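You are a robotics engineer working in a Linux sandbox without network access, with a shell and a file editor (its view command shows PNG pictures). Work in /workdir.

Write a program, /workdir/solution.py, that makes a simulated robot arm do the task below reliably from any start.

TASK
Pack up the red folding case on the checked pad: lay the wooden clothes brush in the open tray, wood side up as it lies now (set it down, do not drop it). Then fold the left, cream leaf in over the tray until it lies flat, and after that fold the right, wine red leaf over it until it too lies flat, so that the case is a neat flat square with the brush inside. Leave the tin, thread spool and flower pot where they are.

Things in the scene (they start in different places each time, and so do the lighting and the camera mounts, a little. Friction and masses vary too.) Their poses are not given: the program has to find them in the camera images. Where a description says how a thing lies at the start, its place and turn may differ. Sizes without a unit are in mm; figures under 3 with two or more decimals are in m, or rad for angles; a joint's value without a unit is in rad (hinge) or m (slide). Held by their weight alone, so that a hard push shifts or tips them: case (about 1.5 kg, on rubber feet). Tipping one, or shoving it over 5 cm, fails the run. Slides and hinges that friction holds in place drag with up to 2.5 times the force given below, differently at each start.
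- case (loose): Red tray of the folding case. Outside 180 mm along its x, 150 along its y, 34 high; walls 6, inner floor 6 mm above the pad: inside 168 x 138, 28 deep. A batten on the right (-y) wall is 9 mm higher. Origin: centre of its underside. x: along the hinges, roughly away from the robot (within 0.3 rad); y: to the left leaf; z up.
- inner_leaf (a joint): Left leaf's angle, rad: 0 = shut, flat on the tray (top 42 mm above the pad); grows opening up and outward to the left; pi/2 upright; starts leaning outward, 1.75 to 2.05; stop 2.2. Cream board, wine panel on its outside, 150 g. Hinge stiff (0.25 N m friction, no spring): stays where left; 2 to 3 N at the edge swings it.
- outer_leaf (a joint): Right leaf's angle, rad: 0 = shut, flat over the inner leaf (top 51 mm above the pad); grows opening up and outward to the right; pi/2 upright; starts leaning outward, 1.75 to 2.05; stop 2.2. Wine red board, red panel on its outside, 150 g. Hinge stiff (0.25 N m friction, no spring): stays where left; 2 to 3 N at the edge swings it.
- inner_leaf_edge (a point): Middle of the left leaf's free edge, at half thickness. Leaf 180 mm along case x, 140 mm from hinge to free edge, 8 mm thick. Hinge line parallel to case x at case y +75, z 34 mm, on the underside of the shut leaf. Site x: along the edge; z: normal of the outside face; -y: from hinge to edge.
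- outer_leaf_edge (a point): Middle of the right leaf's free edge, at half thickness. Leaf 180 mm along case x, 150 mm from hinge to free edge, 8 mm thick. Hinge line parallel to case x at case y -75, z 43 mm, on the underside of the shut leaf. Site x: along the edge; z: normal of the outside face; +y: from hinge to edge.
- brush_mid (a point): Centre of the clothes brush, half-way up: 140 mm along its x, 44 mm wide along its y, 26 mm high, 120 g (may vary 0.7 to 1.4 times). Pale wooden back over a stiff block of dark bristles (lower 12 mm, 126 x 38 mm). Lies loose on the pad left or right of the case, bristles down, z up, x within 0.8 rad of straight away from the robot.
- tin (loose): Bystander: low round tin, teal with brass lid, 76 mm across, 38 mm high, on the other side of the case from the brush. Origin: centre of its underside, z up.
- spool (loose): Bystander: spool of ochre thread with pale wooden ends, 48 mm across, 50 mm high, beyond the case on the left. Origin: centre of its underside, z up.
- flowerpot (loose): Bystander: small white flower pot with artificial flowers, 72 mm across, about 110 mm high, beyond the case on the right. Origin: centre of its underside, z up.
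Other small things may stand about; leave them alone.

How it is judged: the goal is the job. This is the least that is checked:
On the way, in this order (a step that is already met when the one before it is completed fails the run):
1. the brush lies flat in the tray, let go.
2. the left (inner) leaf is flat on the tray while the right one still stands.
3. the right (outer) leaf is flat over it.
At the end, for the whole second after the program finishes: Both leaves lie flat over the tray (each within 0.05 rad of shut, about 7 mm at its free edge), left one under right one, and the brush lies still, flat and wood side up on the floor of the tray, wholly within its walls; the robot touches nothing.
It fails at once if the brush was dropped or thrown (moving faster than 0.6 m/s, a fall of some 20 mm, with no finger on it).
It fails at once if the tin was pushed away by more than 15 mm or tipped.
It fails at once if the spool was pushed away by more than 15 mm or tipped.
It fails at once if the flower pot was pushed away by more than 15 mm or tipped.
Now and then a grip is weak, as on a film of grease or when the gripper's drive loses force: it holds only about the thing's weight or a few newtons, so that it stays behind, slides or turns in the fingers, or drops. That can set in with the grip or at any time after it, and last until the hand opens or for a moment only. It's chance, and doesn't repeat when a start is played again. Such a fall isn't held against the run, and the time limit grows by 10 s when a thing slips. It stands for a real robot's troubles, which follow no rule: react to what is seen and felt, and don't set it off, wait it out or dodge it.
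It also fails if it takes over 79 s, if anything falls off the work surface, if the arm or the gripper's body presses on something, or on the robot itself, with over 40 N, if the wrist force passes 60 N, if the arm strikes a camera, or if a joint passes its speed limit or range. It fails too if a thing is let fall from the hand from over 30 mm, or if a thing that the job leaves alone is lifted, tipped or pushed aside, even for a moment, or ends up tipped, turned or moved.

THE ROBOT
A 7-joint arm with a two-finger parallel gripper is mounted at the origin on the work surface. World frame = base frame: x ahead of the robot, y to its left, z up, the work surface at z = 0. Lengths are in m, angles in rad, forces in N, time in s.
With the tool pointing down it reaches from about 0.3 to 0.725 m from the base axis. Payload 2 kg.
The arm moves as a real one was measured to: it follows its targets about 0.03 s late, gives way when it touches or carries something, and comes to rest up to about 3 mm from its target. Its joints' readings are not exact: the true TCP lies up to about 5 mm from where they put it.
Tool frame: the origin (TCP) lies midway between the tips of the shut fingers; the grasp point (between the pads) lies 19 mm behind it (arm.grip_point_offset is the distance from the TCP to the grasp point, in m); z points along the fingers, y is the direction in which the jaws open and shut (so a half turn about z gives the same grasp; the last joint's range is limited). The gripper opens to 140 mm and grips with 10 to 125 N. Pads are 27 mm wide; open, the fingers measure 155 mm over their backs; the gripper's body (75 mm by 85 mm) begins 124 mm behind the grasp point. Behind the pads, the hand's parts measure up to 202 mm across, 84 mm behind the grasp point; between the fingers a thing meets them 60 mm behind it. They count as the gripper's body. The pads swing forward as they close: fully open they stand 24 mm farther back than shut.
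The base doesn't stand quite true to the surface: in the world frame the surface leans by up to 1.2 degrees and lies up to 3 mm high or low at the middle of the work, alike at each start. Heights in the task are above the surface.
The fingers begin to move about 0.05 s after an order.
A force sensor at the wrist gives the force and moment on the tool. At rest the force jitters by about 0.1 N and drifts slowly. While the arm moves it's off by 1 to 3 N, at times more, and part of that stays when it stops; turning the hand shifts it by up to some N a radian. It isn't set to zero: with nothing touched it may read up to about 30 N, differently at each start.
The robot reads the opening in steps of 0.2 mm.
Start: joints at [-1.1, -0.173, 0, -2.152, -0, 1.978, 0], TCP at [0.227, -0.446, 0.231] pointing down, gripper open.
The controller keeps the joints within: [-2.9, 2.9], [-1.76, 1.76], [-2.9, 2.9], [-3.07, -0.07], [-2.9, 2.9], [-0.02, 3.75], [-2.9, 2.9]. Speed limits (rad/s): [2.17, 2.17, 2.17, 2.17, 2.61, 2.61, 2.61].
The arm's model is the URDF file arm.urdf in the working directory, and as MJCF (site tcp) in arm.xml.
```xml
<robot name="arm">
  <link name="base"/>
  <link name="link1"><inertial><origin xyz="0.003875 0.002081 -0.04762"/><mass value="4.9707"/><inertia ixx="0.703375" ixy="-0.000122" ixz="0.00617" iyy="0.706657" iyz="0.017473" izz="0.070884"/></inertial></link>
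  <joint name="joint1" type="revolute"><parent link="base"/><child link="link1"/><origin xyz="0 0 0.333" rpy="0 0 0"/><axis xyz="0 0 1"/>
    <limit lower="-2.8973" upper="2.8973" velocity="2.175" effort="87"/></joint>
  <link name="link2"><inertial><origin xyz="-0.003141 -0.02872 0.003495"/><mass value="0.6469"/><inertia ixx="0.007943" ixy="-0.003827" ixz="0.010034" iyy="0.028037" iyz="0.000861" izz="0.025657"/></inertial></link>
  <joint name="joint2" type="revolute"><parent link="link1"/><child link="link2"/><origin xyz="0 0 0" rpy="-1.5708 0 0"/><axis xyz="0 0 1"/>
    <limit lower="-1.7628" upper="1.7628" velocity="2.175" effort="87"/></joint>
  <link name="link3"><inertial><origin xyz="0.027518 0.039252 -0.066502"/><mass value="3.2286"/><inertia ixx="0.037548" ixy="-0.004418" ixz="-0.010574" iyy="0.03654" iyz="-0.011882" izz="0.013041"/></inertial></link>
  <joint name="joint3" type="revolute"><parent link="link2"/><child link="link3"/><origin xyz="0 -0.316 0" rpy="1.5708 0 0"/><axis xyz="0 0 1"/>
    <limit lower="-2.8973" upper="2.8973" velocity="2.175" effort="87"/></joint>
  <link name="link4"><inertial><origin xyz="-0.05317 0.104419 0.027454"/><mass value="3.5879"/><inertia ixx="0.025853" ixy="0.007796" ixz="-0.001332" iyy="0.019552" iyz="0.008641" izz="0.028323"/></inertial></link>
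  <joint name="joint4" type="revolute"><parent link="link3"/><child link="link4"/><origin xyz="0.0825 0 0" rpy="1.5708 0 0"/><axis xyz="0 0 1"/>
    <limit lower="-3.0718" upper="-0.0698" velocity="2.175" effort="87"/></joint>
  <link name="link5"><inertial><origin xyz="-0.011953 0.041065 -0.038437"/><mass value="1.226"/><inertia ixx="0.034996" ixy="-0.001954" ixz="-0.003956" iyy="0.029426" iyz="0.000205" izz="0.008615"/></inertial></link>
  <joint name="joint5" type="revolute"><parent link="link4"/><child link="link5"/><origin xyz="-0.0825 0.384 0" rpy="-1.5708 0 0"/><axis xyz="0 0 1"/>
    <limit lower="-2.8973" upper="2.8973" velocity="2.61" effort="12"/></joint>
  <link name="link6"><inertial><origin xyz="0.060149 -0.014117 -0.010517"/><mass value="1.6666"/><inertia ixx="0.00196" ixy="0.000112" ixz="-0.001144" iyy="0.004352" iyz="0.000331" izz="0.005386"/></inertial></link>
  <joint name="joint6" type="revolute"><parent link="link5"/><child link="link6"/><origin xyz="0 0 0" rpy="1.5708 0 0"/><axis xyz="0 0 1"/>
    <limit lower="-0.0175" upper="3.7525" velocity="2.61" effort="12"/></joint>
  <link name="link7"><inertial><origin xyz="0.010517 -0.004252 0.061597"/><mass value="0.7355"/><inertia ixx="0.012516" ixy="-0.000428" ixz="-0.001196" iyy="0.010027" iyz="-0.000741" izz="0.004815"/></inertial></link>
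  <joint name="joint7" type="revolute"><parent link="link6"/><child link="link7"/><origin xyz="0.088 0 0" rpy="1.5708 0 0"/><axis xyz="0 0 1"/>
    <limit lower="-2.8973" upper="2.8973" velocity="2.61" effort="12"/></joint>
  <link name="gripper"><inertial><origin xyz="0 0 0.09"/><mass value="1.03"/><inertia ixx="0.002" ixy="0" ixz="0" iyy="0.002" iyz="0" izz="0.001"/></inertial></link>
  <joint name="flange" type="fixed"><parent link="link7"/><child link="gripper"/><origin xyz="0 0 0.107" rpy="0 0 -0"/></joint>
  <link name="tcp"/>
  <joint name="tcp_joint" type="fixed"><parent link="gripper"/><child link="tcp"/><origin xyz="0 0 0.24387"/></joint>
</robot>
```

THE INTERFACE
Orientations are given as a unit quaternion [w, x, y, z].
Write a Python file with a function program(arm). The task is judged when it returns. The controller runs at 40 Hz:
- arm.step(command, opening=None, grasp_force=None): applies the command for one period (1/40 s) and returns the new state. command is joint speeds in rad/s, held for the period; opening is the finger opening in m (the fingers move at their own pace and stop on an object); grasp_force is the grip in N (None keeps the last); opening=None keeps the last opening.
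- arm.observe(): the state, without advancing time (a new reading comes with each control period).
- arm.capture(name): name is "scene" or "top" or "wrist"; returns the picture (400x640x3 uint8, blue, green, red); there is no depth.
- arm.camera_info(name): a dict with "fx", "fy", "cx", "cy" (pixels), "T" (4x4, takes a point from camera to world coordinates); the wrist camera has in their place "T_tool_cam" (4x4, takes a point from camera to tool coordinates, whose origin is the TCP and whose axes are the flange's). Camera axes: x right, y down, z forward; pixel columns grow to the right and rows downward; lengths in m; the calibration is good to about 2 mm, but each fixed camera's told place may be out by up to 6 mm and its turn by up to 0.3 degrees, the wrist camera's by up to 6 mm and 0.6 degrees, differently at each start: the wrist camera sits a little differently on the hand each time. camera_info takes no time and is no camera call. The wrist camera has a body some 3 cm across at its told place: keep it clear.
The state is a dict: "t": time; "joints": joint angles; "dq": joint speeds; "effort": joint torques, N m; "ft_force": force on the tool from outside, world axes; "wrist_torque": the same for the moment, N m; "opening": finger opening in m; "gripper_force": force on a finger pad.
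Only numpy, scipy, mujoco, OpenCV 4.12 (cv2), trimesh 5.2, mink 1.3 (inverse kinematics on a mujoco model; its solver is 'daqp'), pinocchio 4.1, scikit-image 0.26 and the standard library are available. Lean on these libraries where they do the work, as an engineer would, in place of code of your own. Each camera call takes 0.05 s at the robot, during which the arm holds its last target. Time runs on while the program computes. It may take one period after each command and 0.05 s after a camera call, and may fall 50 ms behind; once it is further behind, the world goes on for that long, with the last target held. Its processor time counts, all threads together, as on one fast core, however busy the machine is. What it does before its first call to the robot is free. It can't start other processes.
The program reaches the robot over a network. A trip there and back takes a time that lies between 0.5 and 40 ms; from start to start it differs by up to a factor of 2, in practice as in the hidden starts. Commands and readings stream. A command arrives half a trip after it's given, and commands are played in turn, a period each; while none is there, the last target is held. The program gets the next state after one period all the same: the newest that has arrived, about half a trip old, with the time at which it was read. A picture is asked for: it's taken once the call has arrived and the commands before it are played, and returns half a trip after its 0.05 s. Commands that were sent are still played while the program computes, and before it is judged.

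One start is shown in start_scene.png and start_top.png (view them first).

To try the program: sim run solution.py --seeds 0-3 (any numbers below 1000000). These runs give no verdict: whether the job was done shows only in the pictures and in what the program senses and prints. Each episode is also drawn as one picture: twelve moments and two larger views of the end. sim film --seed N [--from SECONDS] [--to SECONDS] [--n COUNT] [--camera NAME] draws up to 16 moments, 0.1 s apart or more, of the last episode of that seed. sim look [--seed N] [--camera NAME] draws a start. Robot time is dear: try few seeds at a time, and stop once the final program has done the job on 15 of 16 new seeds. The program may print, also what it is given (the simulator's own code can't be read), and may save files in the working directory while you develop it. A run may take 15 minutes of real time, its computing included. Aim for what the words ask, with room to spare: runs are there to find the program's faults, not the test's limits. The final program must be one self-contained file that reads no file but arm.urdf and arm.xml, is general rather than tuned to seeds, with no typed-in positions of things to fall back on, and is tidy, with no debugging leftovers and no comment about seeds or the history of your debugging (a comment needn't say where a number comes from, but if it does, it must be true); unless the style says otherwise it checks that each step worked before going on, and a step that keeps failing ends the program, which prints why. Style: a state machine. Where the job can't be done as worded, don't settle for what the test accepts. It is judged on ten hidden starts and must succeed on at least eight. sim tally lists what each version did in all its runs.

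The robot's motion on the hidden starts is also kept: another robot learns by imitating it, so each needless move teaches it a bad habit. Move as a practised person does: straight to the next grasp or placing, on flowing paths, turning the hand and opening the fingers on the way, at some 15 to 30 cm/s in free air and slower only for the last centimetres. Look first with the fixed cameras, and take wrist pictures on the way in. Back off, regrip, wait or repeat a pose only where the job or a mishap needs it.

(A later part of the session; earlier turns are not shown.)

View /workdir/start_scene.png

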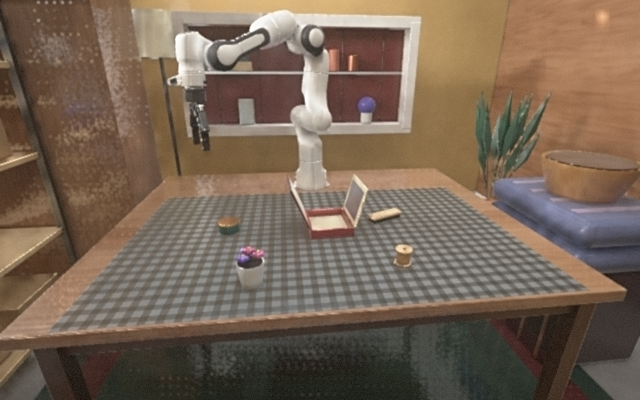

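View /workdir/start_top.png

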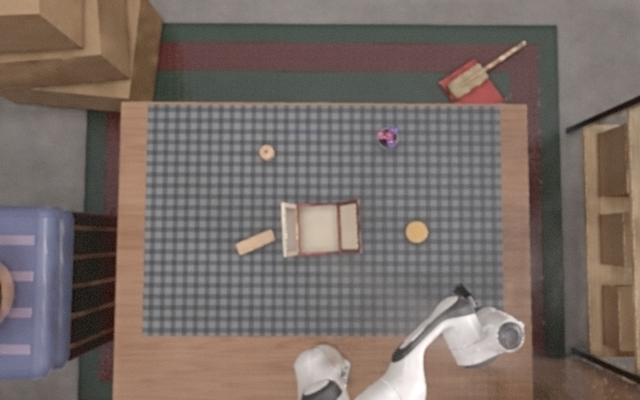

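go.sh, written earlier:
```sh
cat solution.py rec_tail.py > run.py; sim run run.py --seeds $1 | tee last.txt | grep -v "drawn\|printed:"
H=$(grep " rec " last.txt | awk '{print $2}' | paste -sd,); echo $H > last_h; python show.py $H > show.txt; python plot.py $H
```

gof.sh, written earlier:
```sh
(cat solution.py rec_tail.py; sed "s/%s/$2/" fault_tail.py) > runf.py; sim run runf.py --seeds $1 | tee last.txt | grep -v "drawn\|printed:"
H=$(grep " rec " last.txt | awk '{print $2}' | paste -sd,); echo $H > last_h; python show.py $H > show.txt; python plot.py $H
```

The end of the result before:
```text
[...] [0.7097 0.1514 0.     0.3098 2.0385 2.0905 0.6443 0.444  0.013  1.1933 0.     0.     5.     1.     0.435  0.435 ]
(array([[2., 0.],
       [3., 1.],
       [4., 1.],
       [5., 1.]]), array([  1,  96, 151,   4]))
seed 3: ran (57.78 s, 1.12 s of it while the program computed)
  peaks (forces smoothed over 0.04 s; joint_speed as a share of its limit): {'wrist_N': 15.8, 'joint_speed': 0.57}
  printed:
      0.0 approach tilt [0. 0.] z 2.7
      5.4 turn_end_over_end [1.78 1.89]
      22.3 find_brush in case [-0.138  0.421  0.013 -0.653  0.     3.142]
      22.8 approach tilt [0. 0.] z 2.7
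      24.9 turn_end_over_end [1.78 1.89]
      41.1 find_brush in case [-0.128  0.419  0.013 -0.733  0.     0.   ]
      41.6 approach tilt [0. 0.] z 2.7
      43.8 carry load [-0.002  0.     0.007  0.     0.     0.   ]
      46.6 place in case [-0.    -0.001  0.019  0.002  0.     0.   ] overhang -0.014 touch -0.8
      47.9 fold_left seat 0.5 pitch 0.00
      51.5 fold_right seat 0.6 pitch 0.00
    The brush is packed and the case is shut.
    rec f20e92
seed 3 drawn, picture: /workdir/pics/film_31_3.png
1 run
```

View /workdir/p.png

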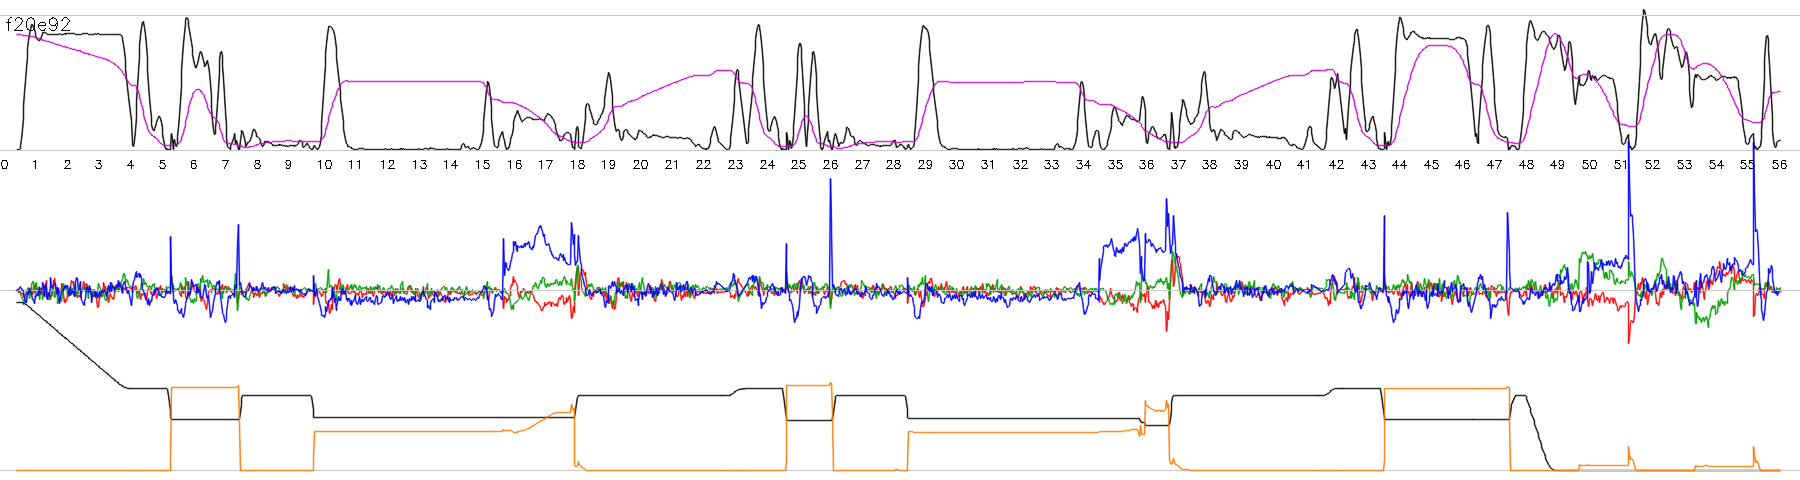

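```bash
cd /workdir && wc -l solution.py && sed -n 1,420p solution.py
```

```bash
cd /workdir && sed -n 420,820p solution.py
```

```bash
cd /workdir && sed -n 820,1300p solution.py
```

```bash
cd /workdir && cat go.sh gof.sh rec_tail.py; ls; sim tally
```

```text
1229 solution.py
"""Pack the folding case: lay the brush in the tray, fold the left leaf in, then the right one.

The case and the brush are found in the top camera and refined in the wrist camera, by
drawing their models and fitting the drawing to the picture. A state machine does the job.
"""
from collections import Counter, deque
from copy import copy
from dataclasses import dataclass
from functools import lru_cache
from itertools import product

import cv2
import mink
import mujoco
import numpy as np
from scipy.spatial.transform import Rotation

cv2.setNumThreads(1)

DT = 1 / 40
FAST = 0.26                 # m/s in free air
FOLD = 0.16                 # m/s while a leaf is swung
NEAR = 0.07                 # m/s for the last centimetres
LOOK = 0.06                 # m/s when a wrist picture is taken
TOUCH = 0.03                # m/s while feeling for a contact
ACCELERATION = 0.8          # m/s^2
GRIP_FORCE = 40.0           # N
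KNOCK_FORCE = 22.0          # N: a move that meets this has hit something
MARGIN = 0.012              # room kept between the hand and the things
REACH = 0.685               # shoulder to wrist, with the elbow still well bent
LOOK_HEIGHT = 0.13          # of the TCP, for the wrist pictures on the way in
OVERVIEW_HEIGHT = 0.24      # of the TCP, clear of both leaves
ATTEMPTS = 6                # visits to one state before the program gives up
GRIP_OPENING, RELEASE_OPENING = 0.008, 0.062
BRUSH_HEIGHT, TRAY_FLOOR = 0.026, 0.006
LEAF_THICKNESS, FINGER_THICKNESS, FINGER_WIDTH = 0.008, 0.0075, 0.027


# ---------------------------------------------------------------- geometry
# A pose is (x, y, z, yaw, pitch, roll). A hand pose has the opening as a seventh entry, and
# with all its angles at zero the fingers point straight down.

FLIP = np.diag([1.0, -1.0, -1.0, 1.0])
UP = np.array([0.0, 0.0, 1.0])


def frame(x=0.0, y=0.0, z=0.0, yaw=0.0, pitch=0.0, roll=0.0):
    T = np.eye(4)
    T[:3, :3] = Rotation.from_euler("ZYX", (yaw, pitch, roll)).as_matrix()
    T[:3, 3] = x, y, z
    return T


def pose_of(T):
    return np.r_[T[:3, 3], Rotation.from_matrix(T[:3, :3]).as_euler("ZYX")]


def apply(T, points):
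    return np.asarray(points) @ T[:3, :3].T + T[:3, 3]


def shifted(pose, offset):
    return np.r_[pose[:3] + offset, pose[3:]]


# Faces of the unit cube, anticlockwise from outside: bottom, four sides, top.
CUBE = np.array([[[int(c) for c in corner] for corner in face.split()] for face in (
    "000 010 110 100", "000 001 011 010", "100 110 111 101",
    "000 100 101 001", "010 011 111 110", "001 101 111 011")])


def box(x, y, z):
    """The six faces of a box whose ranges are given in mm."""
    low, high = np.transpose([x, y, z]) / 1000
    return low + CUBE * (high - low)


def surface_points(faces, spacing=0.014):
    """A grid of points on each of the rectangular faces."""
    points = []
    for a, b, _, d in faces:
        u, v = (np.linspace(0 * e, e, int(np.linalg.norm(e) / spacing) + 2) for e in (b - a, d - a))
        points.append((a + u[:, None] + v).reshape(-1, 3))
    return np.unique(np.concatenate(points).round(5), axis=0)


def tip_setback(opening):
    """How far the fingertips stand behind the TCP: they swing on links 100 mm long."""
    return 0.1 - np.sqrt(0.1 ** 2 - (opening / 2 - 0.004) ** 2)


def finger_faces(opening):
    """Pads and links of both fingers, in the tool frame."""
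    half, tip = opening * 500, -1000 * tip_setback(opening)
    swing = -np.arcsin((half - 4) / 100)
    inner, outer = frame(0, 0.013, -0.172, roll=swing), frame(0, 0.031, -0.178, roll=swing)
    finger = np.concatenate([
        box((-13.5, 13.5), (half, half + 7.5), (tip - 66, tip)),
        box((-13.5, 13.5), (half, half + 31), (tip - 86, tip - 68)),
        apply(inner, box((-19, 19), (-6, 6), (0, 102))),
        apply(outer @ frame(0, 0.026, 0.014, roll=0.3), box((-13.5, 13.5), (-6, 6), (-4, 92)))])
    return np.concatenate([finger, finger * (-1, -1, 1)])


@lru_cache(maxsize=None)
def hand_points(opening_mm):
    """Points all over the fingers, the gripper's body, the camera and the wrist (tool frame)."""
    return surface_points(np.concatenate([
        finger_faces(opening_mm / 1000), box((-38, 38), (-43, 43), (-244, -143)),
        box((-98, -38), (-2, 38), (-244, -204)), box((-55, 55), (-55, 55), (-400, -244))]))


@dataclass
class Leaf:
    name: str
    index: int      # of its angle in a case vector (x, y, z, yaw, inner angle, outer angle)
    side: int       # +1 left, -1 right
    hinge: float    # height of the hinge
    length: float
    lean: float     # outward lean of the hand that folds it

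    def frame(self, case):
        """Origin on the hinge, y towards the free edge, z out of the outside face."""
        return frame(*case[:4]) @ frame(0, 0.075 * self.side, self.hinge,
                                        yaw=np.pi * (self.side > 0), roll=case[self.index])

    def faces(self):
        """The board, then the panels on its inside and its outside."""
        mm = 1000 * self.length
        panel = box((-75, 75), (15, mm - 15), (0, 8))
        return np.concatenate([box((-90, 90), (0, mm), (0, 8)), panel[[0, 5]]])


INNER = Leaf("left", 4, +1, 0.034, 0.140, 0.2)
OUTER = Leaf("right", 5, -1, 0.043, 0.150, 0.0)
LEAVES = (INNER, OUTER)
LEAF_FACES = [leaf.faces() for leaf in LEAVES]
RIMS = [box((-90, -84), (-75, 75), (0, 34)), box((84, 90), (-75, 75), (0, 34)),
        box((-90, 90), (69, 75), (0, 34)), box((-90, 90), (-75, -69), (0, 43))]
# Faces are listed in the order in which a camera above them needs them drawn.
TRAY_FACES = np.concatenate([box((-84, 84), (-69, 69), (6, 34))[:5, ::-1],
                             box((-90, 90), (-75, 75), (0, 34))[1:5],
                             [rim[5] for rim in RIMS[:3]], box((-90, 90), (-75, -69), (34, 43))[1:]])
# Faces that share a colour share a number.
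LID_PANEL = 8
CASE_PAINT = [1] + [2] * 16 + [3] * 6 + [4, 5] + [6] * 6 + [7, LID_PANEL]
BRUSH_POINTS = surface_points(box((-70, 70), (-22, 22), (-13, 13)))
BRISTLE_BLOCK = box((-63, 63), (-19, 19), (-13, -1))
BRISTLE_ENDS, BRISTLE_SIDES, WOOD = 1, 2, 3


@dataclass(eq=False)
class Attitude:
    """One way in which the brush can lie."""
    roll: float
    width: float
    height: float
    tip_height: float   # of the TCP above the ground, in a grasp
    faces: np.ndarray
    paint: list


# The edges of the wooden back are rounded, so it is drawn a little smaller than it is.
UPRIGHT = Attitude(0.0, 0.044, 0.026, 0.006,
                   np.concatenate([BRISTLE_BLOCK[1:5], box((-69, 69), (-21, 21), (3, 10))]),
                   [BRISTLE_SIDES] * 4 + [WOOD] * 6)
TURNED = (np.concatenate([box((-69, 69), (-21, 21), (0, 12)), BRISTLE_BLOCK[:5]]),
          [WOOD] * 6 + [BRISTLE_ENDS] + [BRISTLE_SIDES] * 4)
ON_SIDE = Attitude(np.pi / 2, 0.026, 0.044, 0.028, *TURNED)
UPSIDE_DOWN = Attitude(np.pi, 0.044, 0.026, 0.004, *TURNED)
ATTITUDES = (UPRIGHT, ON_SIDE, UPSIDE_DOWN)


def attitude_of(brush):
    return ATTITUDES[round(abs(brush[5]) / (np.pi / 2))]


def leaf_faces(case):
    return np.concatenate([apply(leaf.frame(case), faces) for leaf, faces in zip(LEAVES, LEAF_FACES)])


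def case_faces(case):
    return np.concatenate([apply(frame(*case[:4]), TRAY_FACES), leaf_faces(case)])


def brush_faces(brush):
    return apply(frame(*brush), attitude_of(brush).faces)


def wrist_distance(poses):
    """Distance from the shoulder to the wrist: the elbow is straight at 0.719."""
    poses = np.atleast_2d(poses)
    back = Rotation.from_euler("ZYX", poses[:, 3:6]).apply(UP)
    arm = poses[:, :3] + 0.351 * back - 0.333 * UP
    along = np.einsum("ij,ij->i", arm, back)
    return np.hypot(along, np.linalg.norm(arm - along[:, None] * back, axis=1) - 0.088)


def clearance(solids, poses, load=None):
    """Least distance of the hand, and of its load, from boxes given as (frame, faces)."""
    poses = np.atleast_2d(poses)
    turns = Rotation.from_euler("ZYX", poses[:, 3:6]).as_matrix()
    cloud = []
    for pose, turn in zip(poses, turns):
        points = hand_points(10 * round(100 * pose[6] + 0.2) if load is None else 44) * (1, -1, -1)
        if load is not None:
            points = np.vstack([points, apply(load, BRUSH_POINTS)])
        cloud.append(points[points @ turn[2] < 0.23 - pose[2]] @ turn.T + pose[:3])
    cloud = np.concatenate(cloud)
    least = 0.03
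    for T, faces in solids:
        near = cloud[cloud[:, 2] < apply(T, faces)[..., 2].max() + least]
        local = (near - T[:3, 3]) @ T[:3, :3]
        gap = local - np.clip(local, faces.min((0, 1)), faces.max((0, 1)))
        least = min(least, np.sqrt(np.einsum("ij,ij->i", gap, gap).min(initial=1.0)))
    return least


# ---------------------------------------------------------------- vision

class View:
    """A picture, the camera that took it, and which of its pixels show nothing in the way."""

    def __init__(self, image, info, T):
        self.image, self.T, self.inverse = image, T, np.linalg.inv(T)
        self.close = T[2, 3] < 1.0      # from the wrist rather than from the ceiling
        self.focal, self.centre = np.array([[info["fx"], info["fy"]], [info["cx"], info["cy"]]])
        # Redness, yellowness and a little brightness: the pad's grey checks hardly show in these.
        self.tint = cv2.transform(image.astype(np.float32),
                                  np.float32([[0, -1, 1], [-1, 0.5, 0.5], [0.1, 0.1, 0.1]]))
        self.clear = np.ones(image.shape[:2], np.float32)

    def project(self, points):
        local = apply(self.inverse, points)
        return local[..., :2] / np.maximum(local[..., 2:], 0.01) * self.focal + self.centre

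    def without(self, faces, border):
        """The same view with the given faces, and a border of pixels round them, masked out."""
        view = copy(self)
        view.clear = self.clear.copy()
        for quad in self.project(faces).round().astype(np.int32):
            cv2.fillConvexPoly(view.clear, quad, 0)
            cv2.polylines(view.clear, [quad], True, 0, 2 * border)
        return view

    def share_in_sight(self, points):
        pixels = self.project(points)[None].astype(np.float32)
        return cv2.remap(self.clear, pixels, None, cv2.INTER_NEAREST).mean()

    def plan_view(self, layer, height):
        """A layer of the picture resampled on the map grid at the given height."""
        pixels = self.project(np.dstack([MAP, np.full(MAP.shape[:2], height)]))
        return cv2.remap(layer, pixels.astype(np.float32), None, cv2.INTER_LINEAR)


CELL = 0.005
MAP = np.moveaxis(np.mgrid[0.1:0.95:CELL, -0.64:0.64:CELL], 0, -1)     # a grid on the work surface
# Things are sought where the arm can get at them, and a template's width from the map's edge.
IN_REACH = (np.linalg.norm(MAP, axis=2) < 0.8) & (MAP[..., 0] > 0.21) & (abs(MAP[..., 1]) < 0.53)


def rectangle(half_x, half_y, yaw, reach):
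    """A turned rectangle as a soft mask of map cells."""
    x, y = np.mgrid[-reach:reach + 1, -reach:reach + 1] * CELL
    along, across = x * np.cos(yaw) + y * np.sin(yaw), y * np.cos(yaw) - x * np.sin(yaw)
    outside = np.maximum(abs(along) - half_x, abs(across) - half_y)
    return np.clip(0.5 - outside / CELL, 0, 1).astype(np.float32)


def best_match(layers, score_of, yaws, region):
    """(score, x, y, yaw) of the highest score_of(yaw, *layers) within a region of the map."""
    left, top, width, height = cv2.boundingRect(cv2.dilate(region.astype(np.uint8), np.ones((41, 41))))
    places, region, *layers = (a[top:top + height, left:left + width] for a in (MAP, region, *layers))

    def peak(yaw):
        scores = score_of(yaw, *layers) * region
        return (scores.max(), *places.reshape(-1, 2)[scores.argmax()], yaw)

    return max(map(peak, yaws))


def spot_case(view):
    """Rough case vector, from the red rim round the cream floor; None if there is none."""
    tint = view.plan_view(view.tint, 0.034)
    red = np.clip(tint[..., 0] - 0.5 * np.maximum(tint[..., 1], 0), 0, 25)
    inside = 0.3 * np.clip(tint[..., 1], 0, 20) - red

    def score_of(yaw, red, inside):
        rim = rectangle(0.092, 0.077, yaw, 25) - rectangle(0.082, 0.067, yaw, 25)
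        floor = rectangle(0.078, 0.063, yaw, 25)
        return cv2.filter2D(red, -1, rim / rim.sum()) + cv2.filter2D(inside, -1, floor / floor.sum())

    score, x, y, yaw = best_match((red, inside), score_of, np.arange(-0.56, 0.6, 0.08), IN_REACH)
    return np.array([x, y, 0.0, yaw, 1.9, 1.9]) if score > 8 else None


def spot_brush(view, case, attitude=UPRIGHT, region=IN_REACH):
    """Rough pose of the brush, from the shape of its wood in that attitude; None if not seen."""
    view = view.without(case_faces(case)[1:], 1)
    tint, clear = (view.plan_view(cv2.blur(layer, (3, 3)) if view.close else layer, 0.8 * attitude.height)
                   for layer in (view.tint, view.clear))
    warmth = (tint[..., 1] + 0.5 * tint[..., 0]) / np.clip(10 * tint[..., 2], 150, 400)
    # Wood is told from the ground it lies on: the grey pad, or the tray's cream floor.
    in_tray = (abs((MAP - case[:2]) @ frame(*case[:4])[:2, :2]) < (0.09, 0.075)).all(2)
    wood = np.zeros_like(warmth)
    for ground in (in_tray, ~in_tray):
        sample = warmth[ground & IN_REACH & (clear > 0.5)]
        if sample.size:
            wood[ground] = np.clip((warmth[ground] - np.median(sample) - 0.03) / 0.05, 0, 1)

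    def score_of(yaw, wood, clear):
        half = 0.007 if attitude is ON_SIDE else 0.022
        bar = rectangle(0.070, half, yaw, 19)
        around = rectangle(0.086, half + 0.016, yaw, 19) - rectangle(0.076, half + 0.006, yaw, 19)
        if attitude is UPRIGHT:
            return (cv2.filter2D(wood, -1, 2 * bar - 2 * around) - cv2.filter2D(clear, -1, bar)) / bar.sum()
        if attitude is UPSIDE_DOWN:     # the bristles leave only a border of wood
            bar = 2 * (rectangle(0.073, 0.025, yaw, 19) - rectangle(0.062, 0.017, yaw, 19))
            around = 0.5 * around + rectangle(0.056, 0.011, yaw, 19)
        return cv2.filter2D(wood, -1, (bar - around) / np.count_nonzero(bar > 0.5))

    yaws = np.linspace(-np.pi / 2, np.pi / 2, 20 if attitude is UPRIGHT else 36, endpoint=False)
    score, x, y, yaw = best_match((wood * clear, clear), score_of, yaws, region)
    if score < (0.3 if view.close else 0.4):
        return None
    return np.array([x, y, case[2] + attitude.height / 2, yaw, 0.0, attitude.roll])


def spot_bystanders(view):
    """Boxes, as (frame, faces), round the small coloured things in view; the flowers are tall."""
    tint, clear = (view.plan_view(layer, 0.05) for layer in (view.tint, view.clear))
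    colour = tint[..., :2] - np.median(tint[IN_REACH][:, :2], axis=0)
    coloured = (np.linalg.norm(colour, axis=2) * clear > 14).astype(np.uint8)
    _, labels, stats, _ = cv2.connectedComponentsWithStats(cv2.morphologyEx(coloured, cv2.MORPH_CLOSE, None))
    boxes = []
    for k, (_, _, width, depth, area) in enumerate(stats):
        if area > 30 and max(width, depth) * CELL < 0.13 and MAP[labels == k][:, 0].min() > 0.2:
            red, yellow = colour[labels == k].mean(0)
            half, height = (46, 120) if red > max(2 * yellow, 0) else (500 * CELL * max(width, depth), 52)
            boxes.append((frame(*MAP[labels == k].mean(0)), box((-half, half), (-half, half), (0, height))))
    return boxes


@dataclass
class Fit:
    params: np.ndarray
    colours: np.ndarray     # by paint number; 0 is the background
    gain: float             # how much of the picture the model explains

    def shows_wood(self, share=1.0):
        red, yellow, bright = self.colours[WOOD]
        return red + yellow > share * np.clip(1.15 * bright, 25.0, 55.0)

    def shows_bristles(self, attitude):
        red, yellow, bright = self.colours[BRISTLE_SIDES if attitude is ON_SIDE else BRISTLE_ENDS]
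        return red + yellow < 0.8 * bright


def fit(view, faces_of, paint, guess, spread, levels, backdrop=None, known=None):
    """Adjust a model's parameters until a drawing of it looks like the picture.

    spread is how far each parameter may be from the guess (0: fixed); levels lists
    (shrink factor, rounds), coarse to fine; backdrop is a case that stands behind the model.
    The colours are taken from the picture, but for those that known gives by paint number.
    """
    params, spread = np.array(guess, float), np.array(spread, float)
    free = np.flatnonzero(spread)
    fine = 3    # the drawing is made this much finer than the picture, then averaged
    for shrink, rounds in levels:
        pixels = view.project(faces_of(params))
        limit = np.array(view.clear.shape[::-1])
        low = np.clip(pixels.min((0, 1)) - 6 * shrink, 0, limit - 40).astype(int)
        size = (np.clip(pixels.max((0, 1)) + 6 * shrink, low + 40, limit).astype(int) - low) // shrink
        window = np.s_[low[1]:low[1] + size[1] * shrink, low[0]:low[0] + size[0] * shrink]
        seen, clear = (cv2.resize(layer[window], size, interpolation=cv2.INTER_AREA)
                       for layer in (view.tint, view.clear))
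        seen = cv2.GaussianBlur(seen, (5, 5), 0.7).reshape(-1, 3)
        clear = cv2.erode(clear, None).ravel() > 0.99
        # Pixel motion of every corner per unit of each free parameter.
        motion = [(view.project(faces_of(params + 1e-4 * np.eye(len(params))[k])) - pixels) / 1e-4
                  for k in free]
        steps = [0.7 * shrink / np.abs(m).max() for m in motion]
        colours = np.zeros((256, 3), np.float32)

        def stamp(image, corners, numbers):
            quads = (16 * ((corners - low + 0.5) * fine / shrink - 0.5)).round().astype(np.int32)
            a, b = corners[:, 2] - corners[:, 0], corners[:, 3] - corners[:, 1]
            for k in np.flatnonzero(a[:, 0] * b[:, 1] < a[:, 1] * b[:, 0]):
                cv2.fillConvexPoly(image, quads[k], numbers[k], cv2.LINE_8, 4)
            return image

        blank = np.zeros(size[::-1] * fine, np.uint8)
        if backdrop is not None:
            stamp(blank, view.project(case_faces(backdrop)), [10 + n for n in CASE_PAINT])

        def labels(corners):
            return stamp(blank.copy(), corners, paint)

        def drawing(label_image):
            palette = np.clip(colours + 100.5, 0, 255).astype(np.uint8)[:, None]
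            image = cv2.resize(cv2.applyColorMap(label_image, palette), size, interpolation=cv2.INTER_AREA)
            blur = 1.0 if shrink == 1 else 0.8
            return cv2.GaussianBlur(image.astype(np.float32), (5, 5), blur).reshape(-1, 3) - 100

        weight = clear.astype(np.float32)
        for _ in range(rounds):
            pixels = view.project(faces_of(params))
            label_image = labels(pixels)
            owner = label_image[1::fine, 1::fine].ravel()
            sums = [np.bincount(owner, weight * e, 256) for e in (seen - drawing(label_image)).T]
            colours += np.transpose(sums) / (np.bincount(owner, weight, 256)[:, None] + 0.01)
            for number, colour in (known or {}).items():
                colours[number] = colour
            error = seen - drawing(label_image)
            weight = clear / np.sqrt(1 + np.einsum("ij,ij->i", error, error) / 12 ** 2)
            J = np.array([(drawing(labels(pixels + h * m)) - drawing(labels(pixels - h * m))).ravel()
                          / (2 * h) for m, h in zip(motion, steps)])
            weighted = J * np.repeat(weight, 3) / 30 ** 2
            prior = spread[free] ** -2
            params[free] += 1.3 * np.linalg.solve(weighted @ J.T + np.diag(prior),
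```

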